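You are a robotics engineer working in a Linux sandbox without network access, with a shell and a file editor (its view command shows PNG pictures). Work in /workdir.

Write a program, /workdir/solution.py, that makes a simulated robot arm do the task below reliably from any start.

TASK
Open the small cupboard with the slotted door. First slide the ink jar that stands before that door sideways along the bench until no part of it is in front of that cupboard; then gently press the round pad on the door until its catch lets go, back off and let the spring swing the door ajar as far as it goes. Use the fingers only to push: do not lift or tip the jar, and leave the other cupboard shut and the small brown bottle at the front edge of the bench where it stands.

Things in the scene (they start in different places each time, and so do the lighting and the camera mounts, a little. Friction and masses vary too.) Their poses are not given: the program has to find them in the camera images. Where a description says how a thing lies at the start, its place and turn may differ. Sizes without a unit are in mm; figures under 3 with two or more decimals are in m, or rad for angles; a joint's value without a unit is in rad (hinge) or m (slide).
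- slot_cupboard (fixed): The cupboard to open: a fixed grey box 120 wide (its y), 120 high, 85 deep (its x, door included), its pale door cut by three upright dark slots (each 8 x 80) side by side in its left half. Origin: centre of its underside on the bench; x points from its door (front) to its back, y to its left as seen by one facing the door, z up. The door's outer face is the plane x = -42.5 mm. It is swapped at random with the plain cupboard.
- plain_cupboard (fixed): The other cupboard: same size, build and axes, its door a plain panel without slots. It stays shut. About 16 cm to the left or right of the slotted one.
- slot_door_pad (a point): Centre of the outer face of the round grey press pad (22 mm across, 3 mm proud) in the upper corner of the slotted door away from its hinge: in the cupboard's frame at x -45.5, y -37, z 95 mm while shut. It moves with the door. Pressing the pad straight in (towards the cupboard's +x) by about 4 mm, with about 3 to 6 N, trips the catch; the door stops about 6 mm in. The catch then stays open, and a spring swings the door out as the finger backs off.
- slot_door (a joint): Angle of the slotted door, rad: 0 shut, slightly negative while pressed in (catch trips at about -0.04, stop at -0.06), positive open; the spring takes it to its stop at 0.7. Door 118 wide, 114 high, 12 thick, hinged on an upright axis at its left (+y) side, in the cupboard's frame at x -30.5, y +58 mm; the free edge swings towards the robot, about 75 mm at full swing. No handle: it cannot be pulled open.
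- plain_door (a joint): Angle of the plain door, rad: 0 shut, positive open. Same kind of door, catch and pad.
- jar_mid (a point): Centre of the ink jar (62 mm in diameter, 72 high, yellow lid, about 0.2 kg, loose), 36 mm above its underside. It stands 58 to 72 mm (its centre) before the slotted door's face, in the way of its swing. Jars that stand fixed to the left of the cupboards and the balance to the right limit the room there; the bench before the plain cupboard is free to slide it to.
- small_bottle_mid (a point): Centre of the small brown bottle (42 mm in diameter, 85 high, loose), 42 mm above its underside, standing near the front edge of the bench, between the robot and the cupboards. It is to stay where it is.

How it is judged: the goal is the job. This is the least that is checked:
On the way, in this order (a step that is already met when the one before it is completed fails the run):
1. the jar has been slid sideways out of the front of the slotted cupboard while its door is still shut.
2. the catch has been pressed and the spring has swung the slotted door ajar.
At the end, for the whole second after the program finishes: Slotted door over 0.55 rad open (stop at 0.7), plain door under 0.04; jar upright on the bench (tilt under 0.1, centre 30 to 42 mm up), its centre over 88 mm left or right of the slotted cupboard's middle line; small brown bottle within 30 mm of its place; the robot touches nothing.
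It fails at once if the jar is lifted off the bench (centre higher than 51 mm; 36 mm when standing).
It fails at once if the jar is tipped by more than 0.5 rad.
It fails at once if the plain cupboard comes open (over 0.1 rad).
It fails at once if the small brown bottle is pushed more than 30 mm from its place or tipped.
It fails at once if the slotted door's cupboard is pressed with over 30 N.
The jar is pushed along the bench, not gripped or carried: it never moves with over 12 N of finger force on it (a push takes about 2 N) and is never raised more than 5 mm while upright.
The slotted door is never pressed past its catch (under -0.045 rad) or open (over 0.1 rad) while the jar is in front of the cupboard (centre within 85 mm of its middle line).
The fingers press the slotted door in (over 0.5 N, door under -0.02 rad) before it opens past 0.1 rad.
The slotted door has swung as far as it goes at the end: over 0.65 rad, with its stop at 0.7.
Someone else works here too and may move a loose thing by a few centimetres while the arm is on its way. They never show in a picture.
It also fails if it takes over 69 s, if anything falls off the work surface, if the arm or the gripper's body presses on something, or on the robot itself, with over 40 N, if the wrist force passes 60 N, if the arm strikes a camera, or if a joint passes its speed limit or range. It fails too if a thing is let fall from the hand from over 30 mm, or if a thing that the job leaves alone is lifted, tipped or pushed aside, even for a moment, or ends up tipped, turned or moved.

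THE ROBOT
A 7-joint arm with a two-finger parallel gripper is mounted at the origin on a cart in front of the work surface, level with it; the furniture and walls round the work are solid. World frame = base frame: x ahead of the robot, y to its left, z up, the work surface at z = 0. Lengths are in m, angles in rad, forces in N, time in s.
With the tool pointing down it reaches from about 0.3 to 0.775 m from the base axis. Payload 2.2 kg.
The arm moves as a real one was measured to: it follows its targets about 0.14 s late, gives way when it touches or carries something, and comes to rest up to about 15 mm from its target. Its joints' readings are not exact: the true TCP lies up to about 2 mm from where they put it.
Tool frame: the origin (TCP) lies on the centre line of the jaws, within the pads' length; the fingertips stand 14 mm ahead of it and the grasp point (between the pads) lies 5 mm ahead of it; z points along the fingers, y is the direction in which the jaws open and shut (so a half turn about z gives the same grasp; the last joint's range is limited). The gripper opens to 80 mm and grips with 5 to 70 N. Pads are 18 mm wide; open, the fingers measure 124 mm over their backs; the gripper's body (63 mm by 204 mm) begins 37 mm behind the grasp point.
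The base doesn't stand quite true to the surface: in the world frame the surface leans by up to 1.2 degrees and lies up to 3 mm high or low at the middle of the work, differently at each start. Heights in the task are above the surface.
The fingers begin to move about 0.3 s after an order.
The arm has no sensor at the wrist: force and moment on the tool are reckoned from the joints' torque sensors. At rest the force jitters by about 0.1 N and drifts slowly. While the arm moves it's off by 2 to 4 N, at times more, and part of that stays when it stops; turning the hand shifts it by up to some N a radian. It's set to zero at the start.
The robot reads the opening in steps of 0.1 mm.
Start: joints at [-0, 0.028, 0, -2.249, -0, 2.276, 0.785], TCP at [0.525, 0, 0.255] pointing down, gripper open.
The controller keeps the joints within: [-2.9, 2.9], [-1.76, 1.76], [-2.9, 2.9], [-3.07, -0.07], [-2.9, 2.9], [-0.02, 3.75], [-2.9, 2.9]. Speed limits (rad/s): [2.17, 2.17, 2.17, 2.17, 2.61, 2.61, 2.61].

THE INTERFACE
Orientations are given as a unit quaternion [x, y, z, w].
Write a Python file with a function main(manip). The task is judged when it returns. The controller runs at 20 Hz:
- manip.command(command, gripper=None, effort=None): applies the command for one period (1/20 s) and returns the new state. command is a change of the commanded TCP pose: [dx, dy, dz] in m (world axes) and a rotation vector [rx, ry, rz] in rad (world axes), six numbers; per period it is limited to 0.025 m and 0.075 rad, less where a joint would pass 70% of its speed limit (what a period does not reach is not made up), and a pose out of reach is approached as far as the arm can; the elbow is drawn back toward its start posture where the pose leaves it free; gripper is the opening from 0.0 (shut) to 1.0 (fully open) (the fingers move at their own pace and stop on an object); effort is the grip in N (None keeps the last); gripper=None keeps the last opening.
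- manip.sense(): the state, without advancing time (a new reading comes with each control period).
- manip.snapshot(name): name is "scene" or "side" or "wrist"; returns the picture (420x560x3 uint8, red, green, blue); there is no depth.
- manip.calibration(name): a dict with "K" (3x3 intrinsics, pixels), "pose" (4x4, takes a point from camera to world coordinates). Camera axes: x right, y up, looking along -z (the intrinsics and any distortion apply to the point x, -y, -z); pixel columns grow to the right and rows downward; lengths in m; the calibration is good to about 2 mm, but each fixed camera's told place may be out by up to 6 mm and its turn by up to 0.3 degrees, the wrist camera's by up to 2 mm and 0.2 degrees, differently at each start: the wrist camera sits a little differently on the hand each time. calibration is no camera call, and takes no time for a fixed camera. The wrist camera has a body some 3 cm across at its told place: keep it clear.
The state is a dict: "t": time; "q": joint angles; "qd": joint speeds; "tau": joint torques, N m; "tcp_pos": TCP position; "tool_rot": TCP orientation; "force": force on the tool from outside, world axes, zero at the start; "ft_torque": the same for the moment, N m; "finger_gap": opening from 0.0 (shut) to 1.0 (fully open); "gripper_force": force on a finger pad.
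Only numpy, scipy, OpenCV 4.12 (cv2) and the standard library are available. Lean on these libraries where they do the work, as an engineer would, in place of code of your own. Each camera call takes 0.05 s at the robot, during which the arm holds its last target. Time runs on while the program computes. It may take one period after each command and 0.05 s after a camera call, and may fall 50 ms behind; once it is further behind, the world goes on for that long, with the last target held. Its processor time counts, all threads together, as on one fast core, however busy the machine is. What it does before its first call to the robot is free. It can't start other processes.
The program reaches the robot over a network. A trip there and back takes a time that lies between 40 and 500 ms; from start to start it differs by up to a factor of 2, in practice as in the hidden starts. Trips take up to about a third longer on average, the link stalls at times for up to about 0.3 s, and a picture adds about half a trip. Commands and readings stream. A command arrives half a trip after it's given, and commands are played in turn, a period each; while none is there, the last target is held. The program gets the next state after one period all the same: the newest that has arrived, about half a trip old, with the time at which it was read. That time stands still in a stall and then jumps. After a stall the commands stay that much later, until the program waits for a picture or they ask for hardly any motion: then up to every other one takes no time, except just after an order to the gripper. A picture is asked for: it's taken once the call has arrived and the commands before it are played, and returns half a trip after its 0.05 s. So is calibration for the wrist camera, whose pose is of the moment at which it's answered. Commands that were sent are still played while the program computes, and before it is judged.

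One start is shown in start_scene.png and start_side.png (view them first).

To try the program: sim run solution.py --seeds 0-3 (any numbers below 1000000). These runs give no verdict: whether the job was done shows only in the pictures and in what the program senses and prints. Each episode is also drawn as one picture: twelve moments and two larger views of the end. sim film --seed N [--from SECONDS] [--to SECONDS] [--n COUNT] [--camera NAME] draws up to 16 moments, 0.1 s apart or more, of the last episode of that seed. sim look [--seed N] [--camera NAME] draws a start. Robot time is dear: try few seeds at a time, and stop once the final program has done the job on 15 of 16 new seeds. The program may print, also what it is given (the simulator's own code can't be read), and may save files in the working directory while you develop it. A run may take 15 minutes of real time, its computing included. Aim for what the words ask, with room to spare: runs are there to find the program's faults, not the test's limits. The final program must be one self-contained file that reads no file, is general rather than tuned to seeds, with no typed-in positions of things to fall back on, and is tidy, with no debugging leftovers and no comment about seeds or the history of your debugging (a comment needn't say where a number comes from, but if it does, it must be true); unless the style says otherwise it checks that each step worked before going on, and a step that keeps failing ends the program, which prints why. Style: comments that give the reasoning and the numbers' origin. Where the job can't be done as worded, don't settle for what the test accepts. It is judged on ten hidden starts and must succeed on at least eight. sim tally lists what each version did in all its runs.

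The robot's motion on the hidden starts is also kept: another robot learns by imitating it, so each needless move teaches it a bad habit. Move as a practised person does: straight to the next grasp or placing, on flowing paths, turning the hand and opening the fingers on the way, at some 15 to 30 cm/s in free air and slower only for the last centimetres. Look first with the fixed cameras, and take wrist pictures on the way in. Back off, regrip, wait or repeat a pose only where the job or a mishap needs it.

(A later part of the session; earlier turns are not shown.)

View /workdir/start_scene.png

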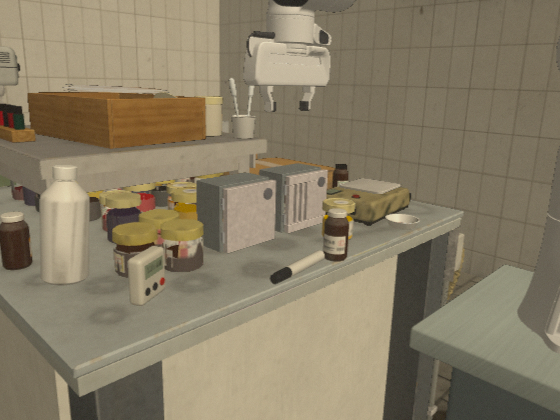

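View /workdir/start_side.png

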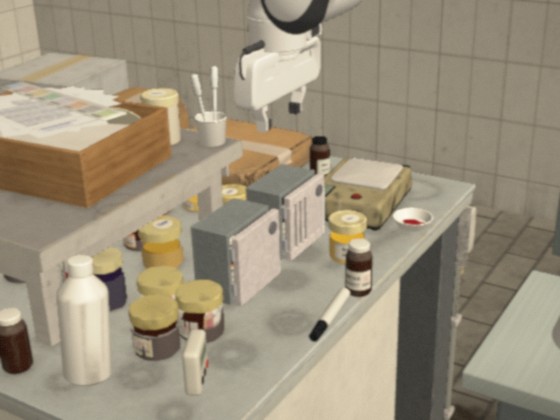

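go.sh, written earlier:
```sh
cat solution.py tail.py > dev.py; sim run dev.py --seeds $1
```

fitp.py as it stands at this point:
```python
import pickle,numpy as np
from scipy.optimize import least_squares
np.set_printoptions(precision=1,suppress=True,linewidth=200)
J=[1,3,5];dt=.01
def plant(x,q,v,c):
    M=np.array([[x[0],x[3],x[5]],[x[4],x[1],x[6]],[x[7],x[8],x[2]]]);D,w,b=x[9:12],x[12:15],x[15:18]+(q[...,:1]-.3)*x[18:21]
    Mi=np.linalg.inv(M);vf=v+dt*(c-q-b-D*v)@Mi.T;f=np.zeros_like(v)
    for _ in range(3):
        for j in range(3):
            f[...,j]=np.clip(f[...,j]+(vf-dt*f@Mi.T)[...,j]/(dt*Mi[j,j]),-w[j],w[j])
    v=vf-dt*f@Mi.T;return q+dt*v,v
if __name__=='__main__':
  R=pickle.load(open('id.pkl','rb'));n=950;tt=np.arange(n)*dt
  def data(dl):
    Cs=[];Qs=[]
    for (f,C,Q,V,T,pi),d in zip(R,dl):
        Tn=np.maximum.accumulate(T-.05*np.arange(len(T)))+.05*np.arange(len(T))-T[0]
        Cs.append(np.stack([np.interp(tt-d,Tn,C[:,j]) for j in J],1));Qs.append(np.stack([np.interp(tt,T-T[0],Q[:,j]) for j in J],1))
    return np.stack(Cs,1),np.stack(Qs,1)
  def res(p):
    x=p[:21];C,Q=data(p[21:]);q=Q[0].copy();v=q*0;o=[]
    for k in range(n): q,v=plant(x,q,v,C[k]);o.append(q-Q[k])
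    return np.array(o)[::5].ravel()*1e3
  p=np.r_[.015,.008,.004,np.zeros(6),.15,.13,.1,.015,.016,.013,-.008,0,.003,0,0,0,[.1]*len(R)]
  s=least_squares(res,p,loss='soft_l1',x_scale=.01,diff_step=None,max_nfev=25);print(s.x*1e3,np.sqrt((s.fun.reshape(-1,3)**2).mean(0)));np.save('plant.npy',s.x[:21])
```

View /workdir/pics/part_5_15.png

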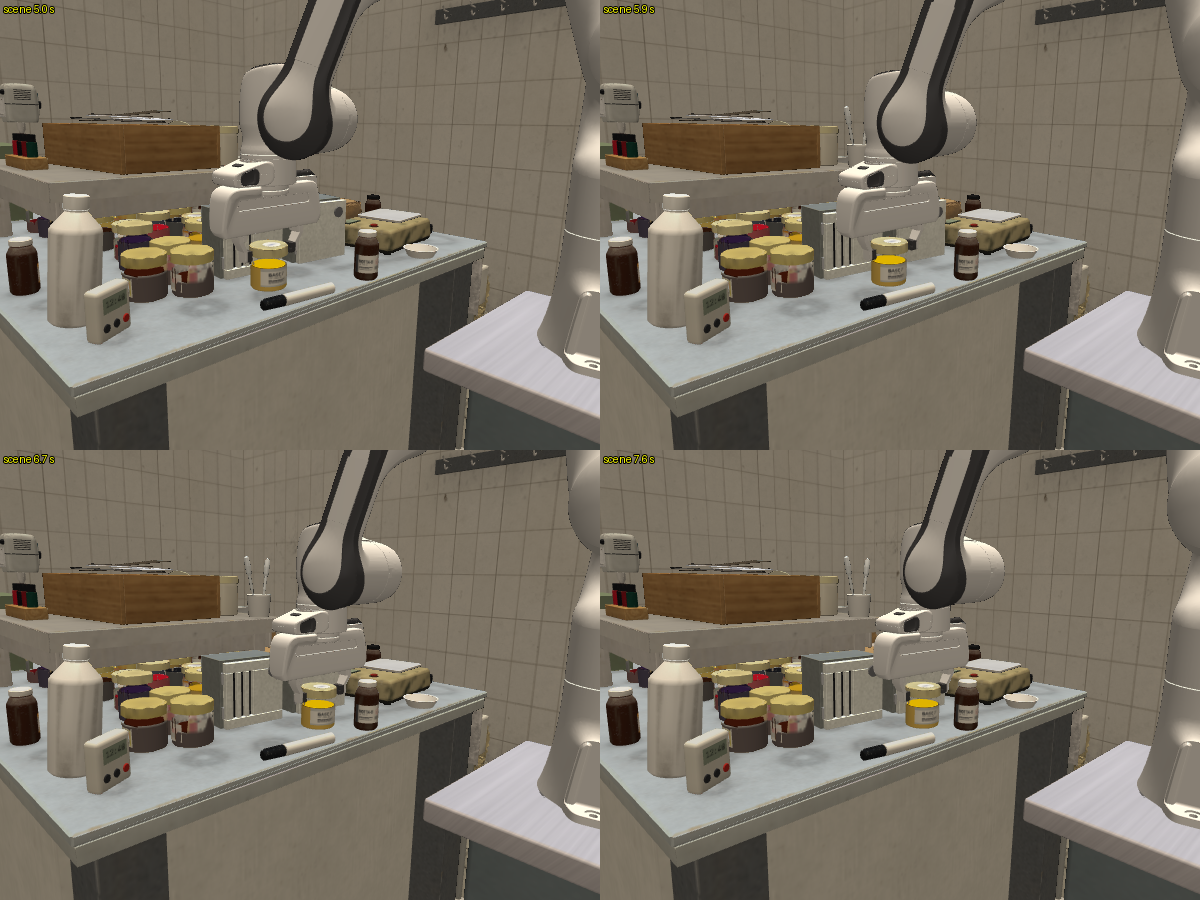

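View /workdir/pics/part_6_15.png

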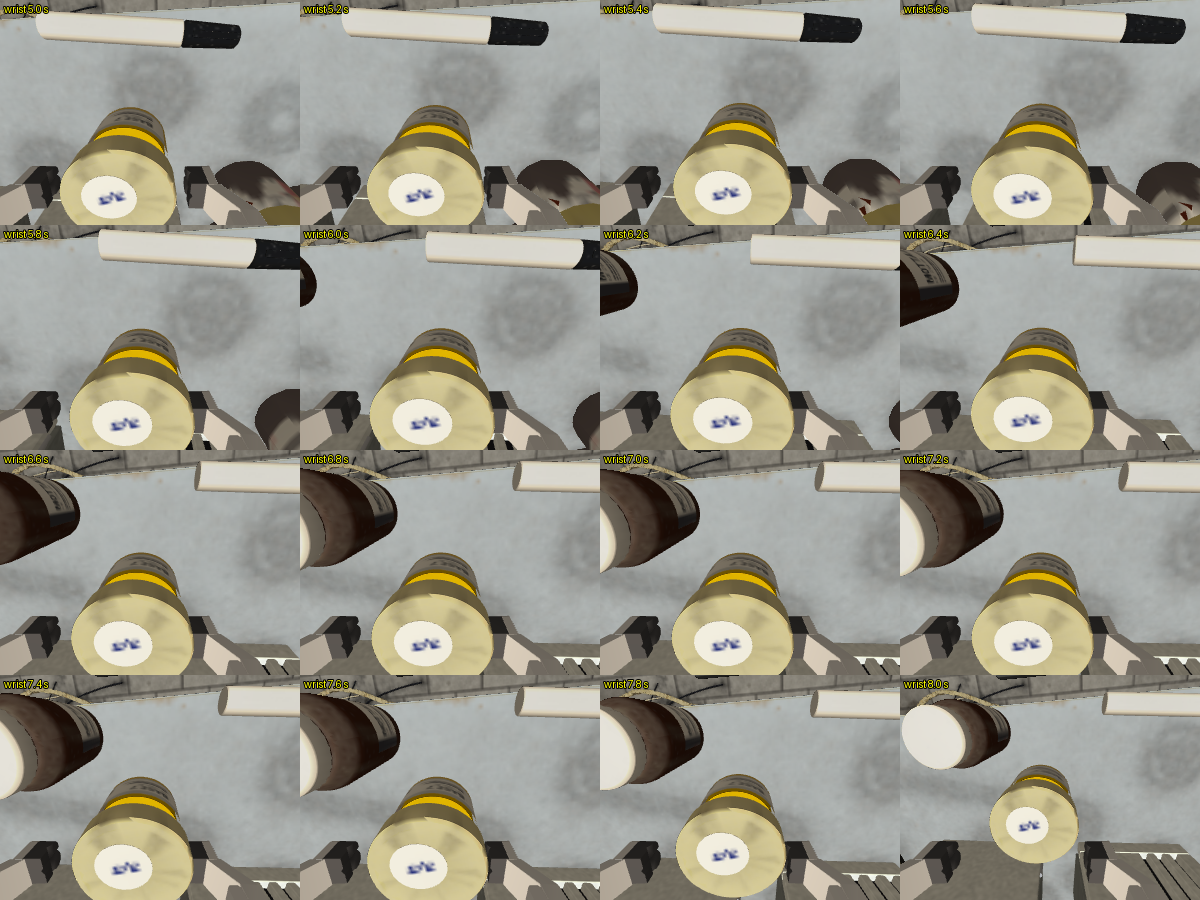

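```bash
cd /workdir && wc -l solution.py && sed -n 1,420p solution.py
```

```bash
cd /workdir && sed -n 421,900p solution.py; cat tail.py go.sh
```

```text
702 solution.py
"""Slide the ink jar aside, then press the slotted cupboard's door open.

The open hand comes down round the jar and pushes it with the flat pad of the
trailing finger; the other finger never closes on it. A flat pad pushes a round
jar straight, and it pushes low, whereas the sloping back of a finger would meet
the lid first and tip it. The hand works half turned, with the wrist camera on
the robot's side: on the other side the camera would strike the cupboards.

Lengths are in m and angles in rad. Sizes are the task's unless said otherwise.
"""
from collections import deque

import cv2
import numpy as np
from scipy.ndimage import uniform_filter1d
from scipy.optimize import least_squares
from scipy.spatial import cKDTree
from scipy.spatial.transform import Rotation

MM = 1e-3
PERIOD = 0.05

# Cupboard, in its own frame.
HALF_WIDTH, HEIGHT, BACK = 60 * MM, 120 * MM, 42.5 * MM
DOOR_FACE, DOOR_REAR, DOOR_HALF = -42.5 * MM, -30.5 * MM, 59 * MM
DOOR_LOW, DOOR_TOP = 3 * MM, 117 * MM     # 114 high, centred on the box
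BODY_FRONT = -22.5 * MM                   # measured in wrist pictures
HINGE = np.array([-30.5, 58, 0]) * MM
PAD, PAD_RADIUS = np.array([-45.5, -37, 95]) * MM, 11 * MM

JAR_RADIUS, JAR_HEIGHT = 31 * MM, 72 * MM
BOTTLE_RADIUS, BOTTLE_HEIGHT = 21 * MM, 85 * MM
CAP_RADIUS = 16.5 * MM                    # measured in wrist pictures

# Hand, from the TCP.
TIP_AHEAD, FINGER_HALF, JAW_HALF = 14 * MM, 9 * MM, 40 * MM
BODY_BEHIND, BODY_HALF = 32 * MM, np.array([31.5, 102]) * MM

# TCP heights above the bench. The pads span 14 mm below to 4 mm above the TCP, and the
# lid's rim 55 to 72 mm. A pad bears on the rim's lower half: any lower it would hook under
# the lid, and the hand's body, now 93 mm up, would no longer pass over the bottle.
PUSH_HEIGHT = 61 * MM
LOOK_HEIGHT = JAR_HEIGHT + TIP_AHEAD + 22 * MM    # fingertips just over the lid
TRAVEL_HEIGHT = HEIGHT + TIP_AHEAD + 12 * MM      # fingertips over the cupboards

SLACK = JAW_HALF - JAR_RADIUS             # the hand leads the jar's centre by this
JAR_CLEAR = HALF_WIDTH + JAR_RADIUS       # from here on no part is in front
JAR_GOAL = JAR_CLEAR + 20 * MM            # with room for slip and for errors
PRESS_LEAN = 0.28         # keeps the finger's shank off the door's top edge
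DOOR_OPEN = 0.65

# Speeds, m/s and rad/s. The controller allows a turn of 1.5 rad/s.
FREE, NEAR, SLIDE, PRESS, TURN = 0.22, 0.07, 0.08, 0.016, 1.45
TOUCH = 0.3               # N; the pad's reading was zero in free air and 1.2 N in a press
TRIES = 3


class Failure(Exception):
    """A step that cannot be done; the text says why."""


def turn2(angle):
    c, s = np.cos(angle), np.sin(angle)
    return np.array([[c, -s], [s, c]])


def unit(angle):
    return np.stack([np.cos(angle), np.sin(angle)], -1)


def ring(radius, count):
    """Points and tangents of a level circle round the origin."""
    a = np.linspace(0, 2 * np.pi, count, endpoint=False)
    return np.c_[radius * unit(a), 0 * a], np.c_[unit(a + np.pi / 2), 0 * a]


def level_grid(centre, yaw, xs, ys, z):
    xy = np.stack(np.meshgrid(xs, ys, indexing="ij"), -1) @ turn2(yaw).T + centre
    return np.dstack([xy, np.full(xy.shape[:2], z)])


# ------------------------------------------------------------------ pictures

class View:
    """A picture with its calibration. `shift` is the error of the camera's told
    place, in its own axes."""

    def __init__(self, image, K, pose, tool=None):
        self.rgb = image.astype(np.float32)
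        self.grey = cv2.cvtColor(self.rgb, cv2.COLOR_RGB2GRAY)
        self.K, self.pose, self.tool, self.shift = K, pose, tool, np.zeros(3)

    def project(self, points):
        cam = (points - self.pose[:3, 3]) @ self.pose[:3, :3] - self.shift
        pix = (cam * (1, -1, -1)) @ self.K.T
        return pix[..., :2] / np.maximum(pix[..., 2:], MM)

    @staticmethod
    def read(image, pix):
        """The image at a grid of pixels; NaN outside it."""
        return cv2.remap(image, pix.astype(np.float32), None, cv2.INTER_LINEAR,
                         borderMode=cv2.BORDER_CONSTANT, borderValue=(np.nan,) * 3)

    def sample(self, image, points):
        return self.read(image, self.project(points))

    def without(self, solids):
        """A copy in which all that the convex solids (lists of points) hide is NaN."""
        image = self.rgb.copy()
        for points in solids:
            cv2.fillConvexPoly(image, cv2.convexHull(self.project(points).astype(np.int32)), (np.nan,) * 3)
        return View(image, self.K, self.pose, self.tool)

    def find_edges(self, points, tangents, reach, bright=None):
        """Looks up to `reach` pixels across a model's outline for the real edge.
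        `bright`, where not zero, points from the outline to its brighter side.
        Returns the edge's pixels, its normals and which of them were found."""
        pix = self.project(points)
        along = self.project(points + MM * tangents) - pix
        along /= np.linalg.norm(along, axis=1, keepdims=True) + 1e-9
        normal = along[:, ::-1] * (-1, 1)
        offsets = np.arange(-reach - 1.5, reach + 1.6, 0.5)
        across = pix[:, None] + offsets[:, None] * normal[:, None]
        profile = sum(self.read(self.rgb, across + k * along[:, None]) for k in (-1, 0, 1)) / 3
        step, offsets = profile[:, 4:] - profile[:, :-4], offsets[2:-2]
        seen = np.isfinite(step).all((1, 2))
        step = np.nan_to_num(step)
        size = np.sqrt((step ** 2).mean(2))
        if bright is not None:
            side = np.sign(((self.project(points + MM * bright) - pix) * normal).sum(1))
            size *= side[:, None] * step.sum(2) >= 0
        # Steps over 40 grey levels count alike, so that the nearer clear edge wins.
        peak = (size[:, 1:-1] >= size[:, :-2]) & (size[:, 1:-1] > size[:, 2:])
        merit = peak * np.minimum(size[:, 1:-1], 40) * (1 - 0.5 * abs(offsets[1:-1]) / reach)
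        row, best = np.arange(len(pix)), merit.argmax(1) + 1
        a, b, c = (size[row, best + k] for k in (-1, 0, 1))
        offset = offsets[best] + 0.25 * (a - c) / np.minimum(a - 2 * b + c, -1e-6)
        return pix + offset[:, None] * normal, normal, seen & peak.any(1) & (b > 10)


def cupboard_outline(from_front):
    """Points, tangents and bright sides (3 x N x 3) of a shut cupboard's edges, as
    seen from its front or from above. The door's top is brighter than all round it."""
    f, r, w, top = DOOR_FACE, DOOR_REAR, DOOR_HALF, DOOR_TOP
    either = (0, 0, 0)
    lines = [((f, -w, top), (f, w, top), 24, (1, 0, 0)),
             ((r, -w, top), (r, w, top), 24, (-1, 0, 0)),
             ((f, -w, top), (r, -w, top), 5, (0, 1, 0)),
             ((f, w, top), (r, w, top), 5, (0, -1, 0))]
    if from_front:
        lines.append(((f, -w, DOOR_LOW), (f, w, DOOR_LOW), 20, either))
        lines += [((f, y, DOOR_LOW), (f, y, top), 14, either) for y in (-w, w)]
    else:
        w = HALF_WIDTH
        lines.append(((BACK, -w, HEIGHT), (BACK, w, HEIGHT), 16, either))
        lines += [((BODY_FRONT, y, HEIGHT), (BACK, y, HEIGHT), 12, either) for y in (-w, w)]
    parts = []
    for a, b, count, bright in lines:
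        span = np.subtract(b, a)
        points = a + np.linspace(0.1, 0.9, count)[:, None] * span
        parts.append(np.broadcast_arrays(points, span / np.linalg.norm(span), bright))
    if from_front:
        points, tangents = (v[:, ::-1] for v in ring(PAD_RADIUS, 20))
        parts.append((PAD + points, tangents, 0 * points))
    return np.concatenate(parts, axis=1)


def search_cupboards(view):
    """Rough x, y, yaw of both cupboards: the picture from above is mapped onto the
    plane of their tops, and their outline is slid over it at each yaw."""
    cell = 2 * MM
    xs, ys = np.arange(-0.19, 0.07, cell), np.arange(-0.22, 0.26, cell)   # the field of view

    def mean_at(image, x, y, long_x=0.0, long_y=0.0):
        mean = cv2.blur(image, (round(long_y / cell) | 1, round(long_x / cell) | 1))
        return np.roll(mean, (-round(x / cell), -round(y / cell)), (0, 1))

    maps = []
    door_mid, body_mid = (DOOR_FACE + DOOR_REAR) / 2, (BODY_FRONT + BACK) / 2
    for yaw in np.arange(-0.3, 0.301, 0.025):
        grid = level_grid(view.pose[:2, 3], yaw, xs, ys, (DOOR_TOP + HEIGHT) / 2)
        grey = cv2.GaussianBlur(view.sample(view.grey, grid), (3, 3), 0)
        gx, gy = (np.tanh(np.nan_to_num(g) / 10) for g in np.gradient(grey))
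        # The left cupboard's left end is often out of the picture, so the door's
        # right end weighs more.
        score = (2 * mean_at(gx, DOOR_FACE, 0, long_y=0.11)
                 - 2 * mean_at(gx, DOOR_REAR, 0, long_y=0.11)
                 + 0.5 * mean_at(gx, DOOR_FACE, 0.012 - DOOR_HALF, long_y=0.02)
                 + mean_at(gy, door_mid, MM - DOOR_HALF, long_x=0.008)
                 - 0.5 * mean_at(gy, door_mid, DOOR_HALF - MM, long_x=0.008)
                 + mean_at(abs(gx), BACK, 0, long_y=0.11)
                 + sum(mean_at(abs(gy), body_mid, y, long_x=0.06) for y in (-HALF_WIDTH, HALF_WIDTH)))
        maps.append((score, grid, yaw))
    found = []
    for _ in range(2):
        score, grid, yaw = max(maps, key=lambda m: m[0].max())
        if score.max() < 3.8:             # cupboards scored over 5, clutter about 3
            raise Failure("cannot find both cupboards")
        x, y, _ = grid[np.unravel_index(score.argmax(), score.shape)]
        found += [x, y, yaw]
        for score, grid, _ in maps:
            score[abs(grid[..., 1] - y) < 2 * HALF_WIDTH + 0.01] = 0
    return found


class Scene:
    """What is known of the bench. `fit` holds x, y, yaw of each cupboard, the
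    bench's height and two leans, and the wrist camera's shift on the hand."""

    # Expected size of the last six, about half the limits that the task gives.
    SPREAD = np.array([3 * MM, 0.012, 0.012, MM, MM, MM])

    def __init__(self, above, fixed_views):
        self.fit = np.r_[search_cupboards(above), np.zeros(6)]
        self.middle = (self.fit[0:2] + self.fit[3:5]) / 2
        self.edges = []
        self.refine(above, from_front=False)
        stripes = [sum(self.stripes(v, k) for v in fixed_views) for k in (0, 1)]
        self.slotted = int(np.argmax(stripes))
        self.plain = 1 - self.slotted
        if max(stripes) < 1.3 * min(stripes):
            raise Failure("cannot tell which door has the slots")
        # +1 if the free bench, before the plain cupboard, is to the left.
        self.side = np.sign(self.to_local(self.slotted, self.frame(self.plain)[1][:2])[1])
        self.jar = self.find_jar(above, self.to_world(self.slotted, (DOOR_FACE - 0.065, 0, 0))[:2])
        self.bottle = self.find_bottle(above, self.middle - (0.19, 0), 0.09)
        if self.bottle is None:
            raise Failure("cannot find the brown bottle")
        self.clutter = self.find_clutter(above)

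    def bench(self, xy):
        dx, dy = np.asarray(xy[:2]) - self.middle
        return self.fit[6] + self.fit[7] * dy - self.fit[8] * dx

    def frame(self, k):
        x, y, yaw = self.fit[3 * k:3 * k + 3]
        turn = Rotation.from_euler("zyx", [yaw, self.fit[8], self.fit[7]]).as_matrix()
        return turn, np.array([x, y, self.bench((x, y))])

    def yaw(self, k):
        return self.fit[3 * k + 2]

    def to_world(self, k, points):
        turn, origin = self.frame(k)
        return np.asarray(points) @ turn.T + origin

    def to_local(self, k, xy):
        return (xy - self.fit[3 * k:3 * k + 2]) @ turn2(self.yaw(k))

    def refine(self, view, from_front=True):
        """Fits to the cupboards' edges in this and all earlier wrist pictures. Views
        before and after the hand's half turn show the camera's shift."""
        points, tangents, bright = cupboard_outline(from_front)

        def misfit(fit, edges, scale):
            self.fit = fit
            # An edge's points err together, so the expected sizes need extra weight.
            out = [3 * fit[6:] / self.SPREAD]
            for seen_in, k, model, pix, normal in edges:
                seen_in.shift = fit[9:]
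                off = ((seen_in.project(self.to_world(k, model)) - pix) * normal).sum(1)
                out.append(off / np.sqrt(1 + (off / scale) ** 2))     # outliers level off
            return np.concatenate(out)

        for reach in (9, 5, 3, 2):
            # The grey box may melt into the bench, so the doors' bright tops lead.
            use = bright.any(1) | from_front | (reach < 5)
            view.shift = self.fit[9:]
            new = []
            for k in (0, 1):
                turn = self.frame(k)[0]
                pix, normal, ok = view.find_edges(self.to_world(k, points), tangents @ turn.T,
                                                  reach, bright @ turn.T)
                ok &= use
                new.append((view, k, points[ok], pix[ok], normal[ok]))
            self.fit = least_squares(misfit, self.fit, args=(self.edges + new, reach / 2),
                                     x_scale=MM, ftol=1e-3, max_nfev=8).x
        view.shift = self.fit[9:]
        self.edges += new

    def stripes(self, view, k):
        """How much the door's left half is striped up and down. The patch keeps
        inside the door's edges by about a fixed camera's error."""
        y, z = np.meshgrid(np.arange(5, 46) * MM, np.arange(50, 90, 2) * MM)
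        patch = view.sample(view.grey, self.to_world(k, np.dstack([0 * y + DOOR_FACE, y, z])))
        profile = np.median(patch, axis=0)
        return np.std(profile - uniform_filter1d(profile, 15))

    def find_disc(self, view, near, within, height, radius, inside, outside):
        """Centre and contrast of a round top at a known height, no further than
        `within` from `near`: high in the image `inside`, with `outside` low round it."""
        cell = 1.5 * MM
        span = np.arange(-(within + radius + 0.01), within + radius + 0.01, cell)
        grid = level_grid(near, 0, span, span, self.bench(near) + height)
        count = int((radius + 8 * MM) / cell)
        r = np.hypot(*np.mgrid[-count:count + 1, -count:count + 1]) * cell
        contrast = 0
        for sign, image, zone in ((1, inside, (r > 0.6 * radius) & (r < radius - MM)),
                                  (-1, outside, (r > radius + MM) & (r < radius + 7 * MM))):
            flat, kernel = view.sample(image, grid), (zone / zone.sum()).astype(np.float32)
            seen = cv2.filter2D(np.isfinite(flat).astype(np.float32), -1, kernel)
            mean = cv2.filter2D(np.nan_to_num(flat), -1, kernel) / np.maximum(seen, 0.01)
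            contrast = contrast + np.where(seen > 0.5, sign * mean, -np.inf)
        contrast[np.linalg.norm(grid[..., :2] - near, axis=2) > within] = -np.inf
        centre = grid[np.unravel_index(contrast.argmax(), contrast.shape)][:2]
        rim, tangents = ring(radius, 72)

        def rim_at(xy):
            return rim + np.r_[xy, self.bench(xy) + height]

        for reach in (6, 3):
            pix, normal, ok = view.find_edges(rim_at(centre), tangents, reach)
            if ok.mean() < 0.35:
                return centre, -np.inf
            centre = least_squares(lambda xy: ((view.project(rim_at(xy)) - pix) * normal).sum(1)[ok],
                                   centre, loss="cauchy", x_scale=MM, ftol=1e-3).x
        return centre, contrast.max()

    def find_jar(self, view, near):
        """The lid's top is both yellow and bright; the jar's flank and the balance are darker."""
        lit = view.rgb[..., :2].min(2)
        yellow = np.clip(lit - view.rgb[..., 2], 0, 70) * np.clip((lit / np.percentile(lit, 75) - 0.7) / 0.25, 0, 1)
        centre, contrast = self.find_disc(view, near, 0.07, JAR_HEIGHT, JAR_RADIUS, yellow, yellow)
        if contrast < 15:
            raise Failure("cannot find the ink jar")
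        return centre

    def find_bottle(self, view, near, within):
        """By its white cap; None if that is not in the picture."""
        centre, contrast = self.find_disc(view, near, within, BOTTLE_HEIGHT, CAP_RADIUS,
                                          view.rgb.min(2), view.rgb.max(2))
        return centre if contrast > 45 else None

    def known_solids(self, view):
        """The jar, the bottle and the open fingers, each with a few mm to spare."""
        solids = []
        for centre, radius, height in ((self.jar, JAR_RADIUS, JAR_HEIGHT),
                                       (self.bottle, BOTTLE_RADIUS, BOTTLE_HEIGHT)):
            foot = ring(radius + 3 * MM, 24)[0] + np.r_[centre, self.bench(centre)]
            solids.append(np.r_[foot, foot + (0, 0, height)])
        for side in (-1, 1):
            finger = np.array([(x, side * y, z, 1000) for x in (-12, 12)
                               for y, z in ((35, 16), (55, 16), (35, -32), (66, -32))]) * MM
            solids.append((finger @ view.tool.T)[:, :3])
        return solids

    def find_clutter(self, view):
        """Places before the cupboards that are much brighter or darker than the bench:
        low things such as the marker pen, and the bench's edge."""
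        yaw = (self.yaw(0) + self.yaw(1)) / 2
        grid = level_grid(self.middle, yaw, np.arange(-0.20, -0.11, 2 * MM),
                          np.arange(-0.13, 0.13, 2 * MM), self.bench(self.middle) + 8 * MM)
        flat = view.sample(view.without(self.known_solids(view)).grey, grid)
        flat /= np.nanmedian(flat)
        odd = ((flat > 1.1) | (flat < 0.55)).astype(np.uint8)
        odd = cv2.morphologyEx(odd, cv2.MORPH_OPEN, np.ones((3, 3)))
        return grid[odd > cv2.erode(odd, np.ones((3, 3)))][:, :2]

    def update(self, view, jar_near):
        """Takes in a picture made over the jar: loose things may have been moved."""
        view.shift = self.fit[9:]
        self.jar = self.find_jar(view, jar_near)
        bottle = self.find_bottle(view, self.bottle, 0.05)
        if bottle is not None:
            self.bottle = bottle
        self.refine(view.without(self.known_solids(view)))
        view.shift = self.fit[9:]
        self.jar = self.find_jar(view, self.jar)
        self.clutter = self.find_clutter(view)

    def jar_aside(self):
        return self.side * self.to_local(self.slotted, self.jar)[1]

    def door_angle(self, view):
        """The angle at which the slotted door's bright top edge shows best."""
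        view.shift = self.fit[9:]
        along = np.linspace(-0.9, 0.6, 40) * DOOR_HALF
        mid = (DOOR_FACE + DOOR_REAR) / 2
        lines = np.array([[(x, y, DOOR_TOP) for y in along]
                          for x in (DOOR_FACE - 2 * MM, DOOR_FACE + 2 * MM, mid,
                                    DOOR_REAR - 2 * MM, DOOR_REAR + 2 * MM)])
        angles, scores = np.arange(-0.06, 0.8, 0.005), []
        for angle in angles:
            swung = (lines - HINGE) @ Rotation.from_euler("z", -angle).as_matrix().T + HINGE
            grey = view.sample(view.grey, self.to_world(self.slotted, swung))
            ridge = np.nan_to_num(grey[1:4].min(0) - grey[[0, 4]].max(0))
            scores.append(np.clip(ridge, 0, 30).mean())
        scores = np.array(scores)
        if scores.max() < 4:
            return None
        return angles[scores > 0.8 * scores.max()].mean()


# ------------------------------------------------------------------ planning

def plan_slide(scene):
    """The jar's way, as rows of x, y, heading: of all gentle arcs that end JAR_GOAL
    aside, the one that best keeps the jar and the hand's body off the doors, the
    bottle and the clutter. Returns it with its least clearance."""
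    sideways = scene.yaw(scene.slotted) + scene.side * np.pi / 2
    first, last = (a.ravel() for a in np.meshgrid(*[np.arange(-0.4, 0.401, 0.04)] * 2))
    veer = np.linspace(first, last, 13, axis=1)                   # arcs x points
    mean_veer = (veer[:, 1:] + veer[:, :-1]) / 2
    stride = (JAR_GOAL - scene.jar_aside()) / np.cos(mean_veer).sum(1)
    steps = stride[:, None, None] * unit(sideways + mean_veer)
    jar = scene.jar + np.pad(steps.cumsum(1), ((0, 0), (1, 0), (0, 0)))
    ahead, abeam = unit(sideways + veer), unit(sideways + veer + np.pi / 2)
    hand = jar + SLACK * ahead

    def off_box(offsets, half):
        beyond = abs(offsets) - half
        return np.linalg.norm(np.maximum(beyond, 0), axis=-1) + np.minimum(beyond.max(-1), 0)

    def off_hand(point):
        d = point - hand
        return off_box(np.stack([(d * abeam).sum(-1), (d * ahead).sum(-1)], -1), BODY_HALF)

    gaps = [np.linalg.norm(jar - scene.bottle, axis=-1) - JAR_RADIUS - BOTTLE_RADIUS,
            off_hand(scene.bottle) - CAP_RADIUS]
    corners = [hand + a * BODY_HALF[0] * abeam + b * BODY_HALF[1] * ahead for a in (-1, 1) for b in (-1, 1)]
```

```text
    box = np.array([-PAD[0], HALF_WIDTH])                         # with the pad
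    for k in (0, 1):
        front = scene.to_world(k, [(PAD[0], y, 0) for y in (-HALF_WIDTH, HALF_WIDTH)])[:, :2]
        gaps.append(np.min([off_box(scene.to_local(k, c), box) for c in corners]
                           + [off_hand(p) for p in front]
                           + [off_box(scene.to_local(k, jar), box) - JAR_RADIUS], axis=0))
    if len(scene.clutter):
        gaps.append(cKDTree(scene.clutter).query(jar)[0] - JAR_RADIUS)
    gaps = np.array(gaps)
    # Gaps of more than some 20 mm hardly count; then the plain straight push wins.
    cost = (np.exp(-gaps / (5 * MM)).max(2).sum(0) + np.exp(-gaps / (5 * MM)).mean(2).sum(0)
            + 0.5 * (last - first) ** 2 + 0.2 * (last + first) ** 2)
    best = cost.argmin()
    return np.c_[jar[best], sideways + veer[best]], gaps[:, best].min()


# -------------------------------------------------------------------- motion

def hand_rotation(pose):
    """A pose is x, y, z, yaw, lean. The fingers lean away from the base in the arm's
    own plane, because a sideways lean is near a singularity of the wrist."""
    across = unit(np.arctan2(pose[1], pose[0]) - np.pi / 2)
    return (Rotation.from_rotvec(np.r_[pose[4] * across, 0])
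            * Rotation.from_euler("xz", [np.pi, pose[3]]))


def jacobian(q, tcp):
    """Tool motion per joint motion, from the link table of the Franka arm, which
    agrees with this arm's readings."""
    links = ((0, 0.333, 0), (0, 0, -1), (0, 0.316, 1), (0.0825, 0, 1),
             (-0.0825, 0.384, -1), (0, 0, 1), (0.088, 0, 1))      # a, d, quarter twists
    turn, place, columns = np.eye(3), np.zeros(3), []
    for (a, d, twist), angle in zip(links, q):
        place = place + a * turn[:, 0]
        turn = turn @ Rotation.from_euler("XZ", [twist * np.pi / 2, angle]).as_matrix()
        place = place + d * turn[:, 2]
        columns.append(np.r_[np.cross(turn[:, 2], tcp - place), turn[:, 2]])
    return np.transpose(columns)


class Arm:
    """Streams smooth paths and keeps the hand on them in spite of joint friction."""

    # Joints 2, 4 and 6 were logged to trail their targets by 15 to 18 mrad, whichever
    # way they turn; uncorrected, each reversal bends the path by 5 to 10 mm. The
    # targets lead by a little less than that, and feedback takes out the rest.
    STICK = np.array([0, 13, 0, 12, 0, 10, 0]) * 1e-3
    GAIN = 0.25

    def __init__(self, manip):
        self.manip = manip
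        self.state = manip.sense()
        self.pose = np.r_[self.state["tcp_pos"], 0, 0]
        self.sent = self.pose[:3], hand_rotation(self.pose)
        self.error, self.trim, self.stuck = np.zeros(6), np.zeros(6), np.zeros(7)
        self.read_at = self.state["t"]
        # The arm's own 0.14 s and one trip, timed on the call for the camera's pose.
        calibration = manip.calibration("wrist")
        before, self.state = self.state["t"], manip.sense()
        self.delay = round((0.15 + np.clip(self.state["t"] - before, 0.05, 0.5)) / PERIOD)
        self.idle = self.delay                                    # periods without a change of target
        self.recent = deque([self.pose] * (self.delay + 15), self.delay + 15)
        self.K, self.mount = calibration["K"], np.linalg.inv(self.tool()) @ calibration["pose"]

    def tool(self):
        pose = np.eye(4)
        pose[:3, :3] = Rotation.from_quat(self.state["tool_rot"]).as_matrix()
        pose[:3, 3] = self.state["tcp_pos"]
        return pose

    def path_error(self):
        """The reading is compared with the nearest point of the path of about one delay
        ago (0.15 s less to 0.7 s more), so that a stalled link does not pass for an error."""
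        past = np.array(self.recent)[:18]
        past = np.linspace(past[:-1], past[1:], 6).reshape(-1, 5)
        place, turn = self.state["tcp_pos"], Rotation.from_quat(self.state["tool_rot"])
        x_axis = turn.apply([1, 0, 0])
        yaw_off = np.sin((past[:, 3] - np.arctan2(x_axis[1], x_axis[0])) / 2)
        near = past[(((past[:, :3] - place) ** 2).sum(1) + (0.1 * yaw_off) ** 2).argmin()]
        return np.r_[near[:3] - place, (hand_rotation(near) * turn.inv()).as_rotvec()]

    def step(self, pose, gripper=None, give=np.zeros(3)):
        """One period. Along the unit vector `give` the arm is left to give way."""
        # The gains are low enough for the delay, and the limits are what friction can explain.
        limit, nudge = np.repeat([18 * MM, 0.04], 3), np.zeros(6)
        if self.state["t"] > self.read_at:                        # not in a stall of the link
            self.read_at = self.state["t"]
            self.error = np.clip(self.path_error(), -limit / 2, limit / 2)
            self.error[:3] -= give * (give @ self.error[:3])
            nudge = self.error * 0.3 / self.delay
        self.trim = np.clip(self.trim + nudge, -limit, limit)

        # A joint's lead changes sides over some 4 mrad of planned travel, in three periods
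        # or more. The feedback shifts it less, or a joint that is nearly still would hunt.
        turn = hand_rotation(pose)
        rates = jacobian(self.state["q"], self.state["tcp_pos"])
        stride = np.r_[pose[:3] - self.pose[:3], (turn * hand_rotation(self.pose).inv()).as_rotvec()]
        joint_stride = np.linalg.pinv(rates, 0.02) @ (6 * stride + 2.5 * nudge)
        self.stuck = np.clip(self.stuck + np.clip(joint_stride, -0.7 * self.STICK, 0.7 * self.STICK),
                             -self.STICK, self.STICK)
        lead = self.trim + self.GAIN * self.error + rates @ self.stuck

        place, turn = pose[:3] + lead[:3], Rotation.from_rotvec(lead[3:]) * turn
        change = np.r_[place - self.sent[0], (turn * self.sent[1].inv()).as_rotvec()]
        # What passes the controller's limits for a period is sent in the next one.
        change /= max(1, np.linalg.norm(change[:3]) / 0.025, np.linalg.norm(change[3:]) / 0.075)
        self.sent = self.sent[0] + change[:3], Rotation.from_rotvec(change[3:]) * self.sent[1]
        self.state = self.manip.command(change, gripper=gripper)
        self.pose, self.idle = pose, 0
        self.recent.append(pose)

    def move(self, *legs, gripper=None, stop=None, give=np.zeros(3)):
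        """Runs through legs of (pose, speed) with rounded corners. Ends early and
        returns False once `stop()` holds."""
        poses, times = [self.pose], [0.0]
        for pose, speed in legs:
            change = pose - poses[-1]
            times.append(times[-1] + max(np.linalg.norm(change[:3]) / speed,
                                         np.linalg.norm(change[3:]) / TURN, 1e-3))
            poses.append(pose)
        ticks = np.arange(-2, times[-1] / PERIOD + 3) * PERIOD
        path = np.stack([np.interp(ticks, times, column) for column in np.transpose(poses)], 1)
        for pose in uniform_filter1d(path, 5, axis=0, mode="nearest")[1:]:
            self.step(pose, gripper, give)
            gripper = None
            if stop and stop():
                return False
        return True

    def hold_until(self, ready, seconds):
        for _ in range(round(seconds / PERIOD)):
            if ready():
                return True
            self.step(self.pose)
        return False

    def look(self):
        """A wrist picture. Its pose comes from the joint readings, which are not of
        quite the same moment, so the hand first comes to rest, untrimmed."""
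        for _ in range(30):
            twist = jacobian(self.state["q"], self.state["tcp_pos"]) @ self.state["qd"]
            speed = np.linalg.norm(twist[:3]) + 0.15 * np.linalg.norm(twist[3:])
            if self.idle >= self.delay and speed < 12 * MM:
                break
            self.state = self.manip.command(np.zeros(6))
            self.idle += 1
        image = self.manip.snapshot("wrist")
        self.state = self.manip.sense()
        # The next path starts where the hand has come to rest, with the target unchanged.
        # The offset is put down to sticking joints as far as it can be, the rest to the trim.
        offset = np.r_[self.pose[:3] - self.state["tcp_pos"], 0, 0, 0] + self.GAIN * self.error
        rates = jacobian(self.state["q"], self.state["tcp_pos"])
        stuck = np.clip(self.stuck + np.linalg.pinv(rates, 0.02) @ offset, -self.STICK, self.STICK)
        self.trim += offset - rates @ (stuck - self.stuck)
        self.stuck, self.error = stuck, np.zeros(6)
        self.pose = np.r_[self.state["tcp_pos"], self.pose[3:]]
        self.recent.extend([self.pose] * len(self.recent))
        return View(image, self.K, self.tool() @ self.mount, self.tool())

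    def force_guard(self, direction, limit):
        """A test for a force against `direction`. It counts from the present reading,
        since turning the hand shifts the zero."""
        zero = self.state["force"].copy()
        return lambda: (zero - self.state["force"]) @ direction > limit


# ----------------------------------------------------------------------- job

def over_jar(scene, point, height, ahead=0.0):
    """The hand's pose at a point of the jar's way, with its jaws along that way."""
    xy = point[:2] + ahead * unit(point[2])
    return np.r_[xy, scene.bench(xy) + height, point[2] - scene.side * np.pi / 2 + np.pi, 0]


def line_up(arm, scene):
    """Brings the hand just over the jar and returns the way to slide it, planned on a
    fresh picture."""
    way, _ = plan_slide(scene)
    for _ in range(TRIES + 1):
        pose = over_jar(scene, way[0], LOOK_HEIGHT)
        legs = [(pose, FREE)]
        if arm.pose[2] > TRAVEL_HEIGHT:
            # Most of the half turn is done while the fingers are above the cupboards.
            above = over_jar(scene, way[0], TRAVEL_HEIGHT)
            above[3] += 0.1 * (arm.pose[3] - pose[3])
            legs.insert(0, (above, FREE))
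        arm.move(*legs)
        scene.update(arm.look(), scene.jar)
        way, gap = plan_slide(scene)
        print(f"jar at {scene.jar.round(4)}, {scene.jar_aside() / MM:.0f} mm aside; least gap {gap / MM:.0f} mm")
        if np.linalg.norm(scene.jar - pose[:2]) < 10 * MM:
            if gap < 0:
                raise Failure("there is no free way to slide the jar")
            return way
    raise Failure("the jar does not stay in place")


def slide_jar(arm, scene):
    for _ in range(TRIES):
        way = line_up(arm, scene)
        # The fingers have 9 mm on each side; a force from below means one met the lid.
        entered = arm.move((over_jar(scene, way[0], LOOK_HEIGHT - 10 * MM), NEAR),
                           (over_jar(scene, way[0], PUSH_HEIGHT), NEAR),
                           stop=arm.force_guard(np.array([0, 0, -1]), 8))
        if not entered:
            print("a finger met the jar's lid")
            arm.move((np.r_[arm.pose[:2], scene.bench(arm.pose) + LOOK_HEIGHT, arm.pose[3:]], FREE))
            continue
        arm.move((over_jar(scene, way[0], PUSH_HEIGHT, SLACK + 3 * MM), NEAR / 2),
                 *[(over_jar(scene, point, PUSH_HEIGHT, SLACK), SLIDE) for point in way[1:]],
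                 stop=arm.force_guard(np.r_[unit(way[0, 2]), 0], 9))
        # The pad comes off the lid before it rises, or its friction would lift that side.
        # It aims 3 mm past the jar's centre, since a joint that reverses sticks at first.
        heading = arm.pose[3] + scene.side * np.pi / 2 - np.pi
        end = np.r_[arm.pose[:2] - SLACK * unit(heading), heading]
        arm.move((over_jar(scene, end, PUSH_HEIGHT, -3 * MM), NEAR))
        arm.hold_until(lambda: (arm.state["tcp_pos"][:2] - end[:2]) @ unit(heading) < 6 * MM, 1.0)
        arm.move((over_jar(scene, end, LOOK_HEIGHT, -2 * MM), FREE * 0.7))
        scene.update(arm.look(), end[:2])
        print(f"jar slid to {scene.jar.round(4)}, {scene.jar_aside() / MM:.0f} mm aside")
        if scene.jar_aside() > JAR_CLEAR + 6 * MM:
            return
    raise Failure("the jar is still in front of the cupboard")


def at_pad(scene, depth, rise=0.0):
    """The pose that puts the shut fingertips' leading edge `depth` into the pad."""
    edge = scene.to_world(scene.slotted, PAD + (depth, 0, rise))
    pose = np.r_[edge, scene.yaw(scene.slotted) + np.pi, PRESS_LEAN]
    pose[:3] -= hand_rotation(pose).apply([-FINGER_HALF, 0, TIP_AHEAD])
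    return pose


def press_pad(arm, scene, travel):
    """Creeps on until the fingers have gone `travel` beyond where they felt the pad,
    or the door is hard against its stop."""
    inward = scene.frame(scene.slotted)[0][:, 0]
    too_hard = arm.force_guard(inward, 10)
    touch = 4 * MM          # until it is felt: the deepest that the pictures leave likely

    def pressed():
        nonlocal touch
        depth = (arm.state["tcp_pos"] - at_pad(scene, 0)[:3]) @ inward
        if arm.state["gripper_force"] > TOUCH and depth > -4 * MM:
            touch = min(touch, depth)
        return depth > touch + travel or too_hard()

    # The arm yields about 1.5 mm a newton, so its target has to go well past the door's stop.
    arm.move((at_pad(scene, 22 * MM), PRESS), stop=pressed, give=inward)


def open_door(arm, scene):
    for attempt in range(TRIES):
        arm.move((at_pad(scene, -25 * MM), FREE * 0.8), (at_pad(scene, -5 * MM), NEAR), gripper=0.0)
        # The fingers finish shutting during the last millimetres.
        if not arm.hold_until(lambda: arm.state["finger_gap"] < 0.3, 2.0):
            raise Failure("the fingers do not shut")
        # The catch trips at 4 mm and the door stops at 6 mm.
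        press_pad(arm, scene, (4.8 + attempt) * MM)
        # Back until the door is out past its shut place, then up out of its swing.
        arm.move((at_pad(scene, -10 * MM), NEAR), (at_pad(scene, -40 * MM, 48 * MM), FREE * 0.7))
        for _ in range(5):
            angle = scene.door_angle(arm.look())
            if angle is not None and angle > DOOR_OPEN:
                print(f"door open by {angle:.2f} rad")
                return
            arm.hold_until(lambda: False, 0.2)
        if angle is None or angle > 0.1:
            raise Failure("the door is not seen at its stop")
    raise Failure("the catch does not let go")


def main(manip):
    try:
        fixed = [View(manip.snapshot(name), **manip.calibration(name)) for name in ("scene", "side")]
        arm = Arm(manip)
        scene = Scene(arm.look(), fixed)
        slide_jar(arm, scene)
        open_door(arm, scene)
        print("done: the jar is aside and the slotted door stands open")
    except Failure as failure:
        print("stopped:", failure)

import pickle as _p
_main=main; _L=dict(steps=[],pics=[],scenes=[],ways=[])
_step=Arm.step
def _s(self,pose,*a):
    _step(self,pose,*a); _L['steps'].append((pose.copy(),self.trim.copy(),self.path_error(),self.state)); _L['delay']=self.delay
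Arm.step=_s
_look=Arm.look
def _l(self):
    v=_look(self); _L['pics'].append((v.rgb.astype(np.uint8),v.K,v.pose,len(_L['steps']),self.state)); return v
Arm.look=_l
_fc=Scene.find_clutter
def _f(self,view):
    c=_fc(self,view); _L['scenes'].append(dict(fit=self.fit.copy(),middle=self.middle,jar=self.jar,bottle=self.bottle,clutter=c,slotted=self.slotted,plain=self.plain,side=self.side,pic=len(_L['pics'])-1)); print('  scene t=%.1f jar'%_L['pics'][-1][4]['t'],(self.jar*1e3).round(1),'bottle',(self.bottle*1e3).round(1),'z',(self.fit[6:]*1e3).round(1)); return c
Scene.find_clutter=_f
_ps=plan_slide
def plan_slide(s):
    r=_ps(s); _L['ways'].append(r); return r
_V=View.__init__
def _vi(self,image,K,pose,tool=None):
    _V(self,image,K,pose,tool)
    if len(_L.setdefault('fixed',[]))<2: _L['fixed'].append((image,K,pose))
View.__init__=_vi
def main(m):
    tag='%06d'%int(abs(m.calibration('scene')['pose'][0,3])*1e6)
    print('tag',tag)
    try: _main(m)
    finally: _p.dump(_L,open('/workdir/logs/%s.pkl'%tag,'wb'))
cat solution.py tail.py > dev.py; sim run dev.py --seeds $1
```

```bash
cd /workdir && cp solution.py v6.py && python3 - <<'E'
s=open('solution.py').read()
def rep(a,b):
    global s
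    assert s.count(a)==1,(s.count(a),a)
    s=s.replace(a,b)
rep('''The open hand comes down round the jar and pushes it with the flat pad of the
trailing finger; the other finger never closes on it. A flat pad pushes a round
jar straight, and it pushes low, whereas the sloping back of a finger would meet
the lid first and tip it. The hand works half turned, with the wrist camera on
the robot's side: on the other side the camera would strike the cupboards.
''','''The open hand comes down round the jar's lid and pushes it with the flat pad of
the trailing finger; the fingers never close on it. An upright, flat pad pushes
a round jar straight and level, which the sloping back of a finger would not.
The shut fingertips then press the door's pad. The hand works half turned, with
the wrist camera on the robot's side, where it cannot strike the cupboards.

The fixed cameras tell which door has the slots. Places come from the wrist
camera, which is nearer and better calibrated, and a wrist picture checks each step.
''')
rep('''SLACK = JAW_HALF - JAR_RADIUS             # the hand leads the jar's centre by this''',
    '''SLACK = JAW_HALF - JAR_RADIUS             # a pushing hand leads the jar's centre by this''')
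rep('''JAR_GOAL = JAR_CLEAR + 20 * MM            # with room for slip and for errors''',
    '''JAR_GOAL = JAR_CLEAR + 22 * MM            # the arm may stop up to 15 mm short''')
rep('''DOOR_OPEN = 0.65
''','''DOOR_OPEN = 0.65          # counts as at the stop, which is at 0.7
''')
rep('''    """A picture with its calibration. `shift` is the error of the camera's told
    place, in its own axes."""''','''    """A picture with its calibration. `shift` is the error of the camera's told
    place, in its own axes; `tool` is the hand's pose in a wrist picture."""''')
rep('''        yellow = np.clip(lit - view.rgb[..., 2], 0, 70) * np.clip((lit / np.percentile(lit, 75) - 0.7) / 0.25, 0, 1)
''','''        bright = np.clip((lit / np.percentile(lit, 75) - 0.7) / 0.25, 0, 1)
        yellow = np.clip(lit - view.rgb[..., 2], 0, 70) * bright
''')
rep('''            cv2.fillConvexPoly(image, cv2.convexHull(self.project(points).astype(np.int32)), (np.nan,) * 3)
''','''            hull = cv2.convexHull(self.project(points).astype(np.int32))
            cv2.fillConvexPoly(image, hull, (np.nan,) * 3)
''')
rep('''    gaps = [np.linalg.norm(jar - scene.bottle''','''    # The hand's body is only 8 mm higher than the bottle, so it keeps off that too.
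    gaps = [np.linalg.norm(jar - scene.bottle''')
rep('''    corners = [hand + a * BODY_HALF[0] * abeam + b * BODY_HALF[1] * ahead for a in (-1, 1) for b in (-1, 1)]
''','''    corners = [hand + a * BODY_HALF[0] * abeam + b * BODY_HALF[1] * ahead
               for a in (-1, 1) for b in (-1, 1)]
''')
rep('''BODY_BEHIND, BODY_HALF = 32 * MM, np.array([31.5, 102]) * MM''','''BODY_HALF = np.array([31.5, 102]) * MM''')
rep('''        print(f"jar at {scene.jar.round(4)}, {scene.jar_aside() / MM:.0f} mm aside; least gap {gap / MM:.0f} mm")
''','''        print(f"jar {scene.jar_aside() / MM:.0f} mm aside; least gap on its way {gap / MM:.0f} mm")
''')
rep('''    """Brings the hand just over the jar and returns the way to slide it, planned on a
    fresh picture."""''','''    """Brings the hand just over the jar and returns the way to slide it, planned on a
    fresh picture. If the jar has been moved meanwhile, the hand follows and looks again."""''')
a=s.index("        # The pad comes off the lid before it rises"); b=s.index('        if scene.jar_aside() > JAR_CLEAR + 6')
s=s[:a]+'''        left_at = leave_jar(arm, scene)
        scene.update(arm.look(), left_at)
        print(f"jar slid to {scene.jar_aside() / MM:.0f} mm aside")
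'''+s[b:]
rep('''def slide_jar(arm, scene):
''','''def leave_jar(arm, scene):
    """Takes the pad off the lid and only then rises, or its friction would lift that
    side of the jar. Returns where the jar should stand."""
    heading = arm.pose[3] + scene.side * np.pi / 2 - np.pi
    end = np.r_[arm.pose[:2] - SLACK * unit(heading), heading]
    furthest = -np.inf

    def pad_is_off():
        # Counted from the furthest reading, since the readings lag and may still show the push.
        nonlocal furthest
        place = arm.state["tcp_pos"][:2] @ unit(heading)
        furthest = max(furthest, place)
        return place < furthest - 2 * MM

    # It aims 3 mm past the jar's centre, since a joint that reverses sticks at first.
    arm.move((over_jar(scene, end, PUSH_HEIGHT, -3 * MM), NEAR), stop=pad_is_off)
    arm.hold_until(pad_is_off, 1.0)
    arm.move((over_jar(scene, end, LOOK_HEIGHT, -2 * MM), FREE * 0.7))
    return end[:2]


def slide_jar(arm, scene):
    """Lowers the fingers round the jar, pushes, and checks in a picture where it ended."""
''')
rep('''        arm.move((over_jar(scene, way[0], PUSH_HEIGHT, SLACK + 3 * MM), NEAR / 2),''','''        # The pad meets the lid slowly. The guard lies between the force reading's error in
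        # motion (up to 4 N) and the 12 N allowed on the jar.
        arm.move((over_jar(scene, way[0], PUSH_HEIGHT, SLACK + 3 * MM), NEAR / 2),''')
rep('''        entered = arm.move((over_jar(scene, way[0], LOOK_HEIGHT - 10 * MM), NEAR),''','''        entered = arm.move((over_jar(scene, way[0], LOOK_HEIGHT - 10 * MM), NEAR),''')
a=s.index("        for _ in range(5):\n            angle"); b=s.index("        if angle is None or angle > 0.1")
s=s[:a]+'''        angle = watch_door(arm, scene)
        if angle is not None and angle > DOOR_OPEN:
            print(f"door open by {angle:.2f} rad")
            return
'''+s[b:]
rep('''def open_door(arm, scene):
''','''def watch_door(arm, scene):
    """The door's angle once it is at its stop, or after 2 s; None if it is not seen."""
    deadline = arm.state["t"] + 2.0
    while True:
        angle = scene.door_angle(arm.look())
        if (angle is not None and angle > DOOR_OPEN) or arm.state["t"] > deadline:
            return angle


def open_door(arm, scene):
    """Presses, backs off and looks; presses 1 mm deeper if the door is still shut."""
''')
open('solution.py','w').write(s)
E
awk 'length>105{print FILENAME": "FNR": "length}' solution.py; python3 -m pyflakes solution.py 2>&1 | head
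python3 - <<'E'
import re
s=open('/workdir/solution.py').read()
for n in set(re.findall(r'\b[A-Z][A-Z_]{2,}\b',s)):
    if len(re.findall(r'\b'+n+r'\b',s))==1: print('once',n)
E
ls logs; cat summ.py
```

```bash
cd /workdir && cat > chk.py <<'E'
import pickle,glob,numpy as np,re
src=open('v6.py').read().replace("        if score.max() < 3.8:","        SC.append(round(float(score.max()),1))\n        if score.max() < 0:").replace("for _ in range(2):\n        score","for _ in range(3):\n        score")
g={'SC':[]};exec(src,g)
for f in sorted(glob.glob('logs/*')):
    L=pickle.load(open(f,'rb')); g['SC'].clear()
    im,K,pose=L['pics'][0][:3]
    g['search_cupboards'](g['View'](im,K,pose))
    gf=np.array([s[3]['gripper_force'] for s in L['steps']])
    print(f,g['SC'],'gf first 30 max %.2f'%gf[:30].max(),'last 60 max %.2f'%gf[-60:].max())
E
python3 chk.py
```

```text
once MORPH_OPEN
once INTER_LINEAR
once BORDER_CONSTANT
099011.pkl
109017.pkl
110350.pkl
130831.pkl
import sys,glob,pickle,numpy as np,cv2
from solution import *
np.set_printoptions(precision=1,suppress=True,linewidth=220,sign=' ',floatmode='fixed')
def sc(d):
    s=Scene.__new__(Scene);s.__dict__.update(d);return s
if __name__=='__main__':
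 for f in sorted(sum([glob.glob(a) for a in sys.argv[1:]],[])):
    L=pickle.load(open(f,'rb'));S=L['steps'];pi=[p[3] for p in L['pics']]
    if len(L['scenes'])<3: print(f,'short');continue
    s=sc(L['scenes'][-1]);way,gap=L['ways'][-1];a,b=pi[L['scenes'][-2]['pic']],pi[L['scenes'][-1]['pic']]
    P=np.array([x[3]['tcp_pos'] for x in S[a:b]]);G=np.array([x[3]['gripper_force'] for x in S[a:b]]);E=np.array([x[2] for x in S[a:b]])
    h=P[:,2]-[s.bench(p) for p in P];n=unit(way[-1,2]-s.side*np.pi/2);t=unit(way[-1,2])
    push=G>0.05;first=push.argmax();last=len(G)-push[::-1].argmax();low=h<.088;i=np.arange(len(G))
    rng=lambda v:np.array([v.min(),v.max()] if len(v) else [np.nan])*1e3
    G2=np.array([x[3]['gripper_force'] for x in S[b:]]);P2=np.array([x[3]['tcp_pos'] for x in S[b:]]);dep=(P2-at_pad(s,0)[:3])@s.frame(s.slotted)[0][:,0]
    k=(G2>.3).argmax()
    print(f[-10:-4],'side%+d gap%3.0f'%(s.side,gap*1e3),'desc',rng(-E[low&(i<first),0]),rng(-E[low&(i<first),1]),'push x',rng(-E[push,0]),'h',rng(h[push]),'yaw',rng(E[push,5]).round(),'lift',rng(-E[low&(i>last),0]),'Fj %.1f'%G.max(),'jar off',np.array([(s.jar-way[-1,:2])@n,(s.jar-way[-1,:2])@t])*1e3,'touch %.1f max %.1f'%(dep[k]*1e3,dep.max()*1e3),(P2[k]-at_pad(s,0)[:3])[1:]*1e3,'Fp %.1f'%G2.max())
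```

```text
logs/099011.pkl [7.4, 6.5, 3.4] gf first 30 max 0.00 last 60 max 2.76
logs/109017.pkl [7.9, 6.3, 3.2] gf first 30 max 0.00 last 60 max 2.76
logs/110350.pkl [7.7, 7.5, 3.5] gf first 30 max 0.00 last 60 max 2.62
logs/130831.pkl [8.2, 6.8, 3.4] gf first 30 max 0.00 last 60 max 2.70
```

```bash
cd /workdir && python3 - <<'E'
s=open('solution.py').read()
def rep(a,b):
    global s
    assert s.count(a)==1,(s.count(a),a)
    s=s.replace(a,b)
rep("# N; the pad's reading was zero in free air and 1.2 N in a press","# N; a finger's reading was zero in free air and over 2 N in a press")
rep("# cupboards scored over 5, clutter about 3","# cupboards were measured to score over 5, clutter about 3")
open('solution.py','w').write(s)
E
cat > bias.py <<'E'

_si=Scene.__init__
def _si2(self,*a):
    _si(self,*a)
    self.jar=self.jar+np.array([-0.008,0.032*(1 if self.jar[1]*1e4%2<1 else -1)]); print('biased',self.jar)
Scene.__init__=_si2
E
mkdir -p old; mv logs/* old/; cat solution.py tail.py bias.py > devb.py; sim run devb.py --seeds 5-6; python3 summ.py 'logs/*'
```

```text
seed 5: ran (15.89 s, 0.64 s of it while the program computed)
  peaks (forces smoothed over 0.04 s; joint_speed as a share of its limit): {'wrist_N': 6.32, 'joint_speed': 0.57}
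  printed:
    tag 105943
      scene t=0.8 jar [437.8 -24.7] bottle [372.2  42.6] z [-3.9 10.5 -2.3  0.  -0.2  0.4]
    biased [0.42975198 0.00726467]
      scene t=4.0 jar [433.6 -23.5] bottle [370.4  44.1] z [-4.1 13.7 -0.5 -0.6 -0.5  0.3]
    jar 7 mm aside; least gap on its way 10 mm
      scene t=5.0 jar [434.  -23.2] bottle [370.4  43.9] z [-4.1 14.9  0.7 -0.3 -0.6  0.3]
    jar 8 mm aside; least gap on its way 14 mm
      scene t=9.8 jar [453.9  76.6] bottle [369.4  44. ] z [-4.  17.5  1.4 -0.6 -0.8  0.2]
    jar slid to 108 mm aside
    door open by 0.70 rad
    done: the jar is aside and the slotted door stands open
seed 6: ran (15.65 s, 0.58 s of it while the program computed)
  peaks (forces smoothed over 0.04 s; joint_speed as a share of its limit): {'wrist_N': 5.77, 'joint_speed': 0.52}
  printed:
    tag 089231
      scene t=0.5 jar [438.5  99. ] bottle [369.  40.] z [-0.1  5.5  0.8  0.  -0.   0. ]
    biased [0.4304533  0.13101728]
      scene t=4.3 jar [438.7  99.6] bottle [369.  40.] z [-0.2  6.   0.8 -0.4  0.   0. ]
    jar 23 mm aside; least gap on its way 21 mm
      scene t=5.3 jar [439.   99.4] bottle [371.2  39.3] z [-0.2  4.7  0.4 -0.5  0.1  0.1]
    jar 23 mm aside; least gap on its way 20 mm
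      scene t=9.7 jar [445.   12.7] bottle [371.7  41. ] z [-0.1  4.8 -0.  -0.6  0.2  0.1]
    jar slid to 109 mm aside
    door open by 0.69 rad
    done: the jar is aside and the slotted door stands open
seed 5 drawn, picture: /workdir/pics/film_51_5.png
seed 6 drawn, picture: /workdir/pics/film_51_6.png
2 run
089231 side-1 gap 20 desc [-0.6  0.8] [-2.6  0.2] push x [ 0.5  3.1] h [ 61.7  63.7] yaw [-0.0  2.0] lift [-1.1  1.0] Fj 0.2 jar off [ 0.0 -3.6] touch 0.5 max 7.4 [ 1.2  0.1] Fp 2.6
105943 side+1 gap 14 desc [-0.9  1.0] [-0.2  1.5] push x [-1.3 -0.0] h [ 60.4  60.9] yaw [-21.0   0.0] lift [-0.8  2.4] Fj 0.3 jar off [ 4.6 -4.4] touch 0.7 max 7.6 [-1.3  0.8] Fp 2.7
```

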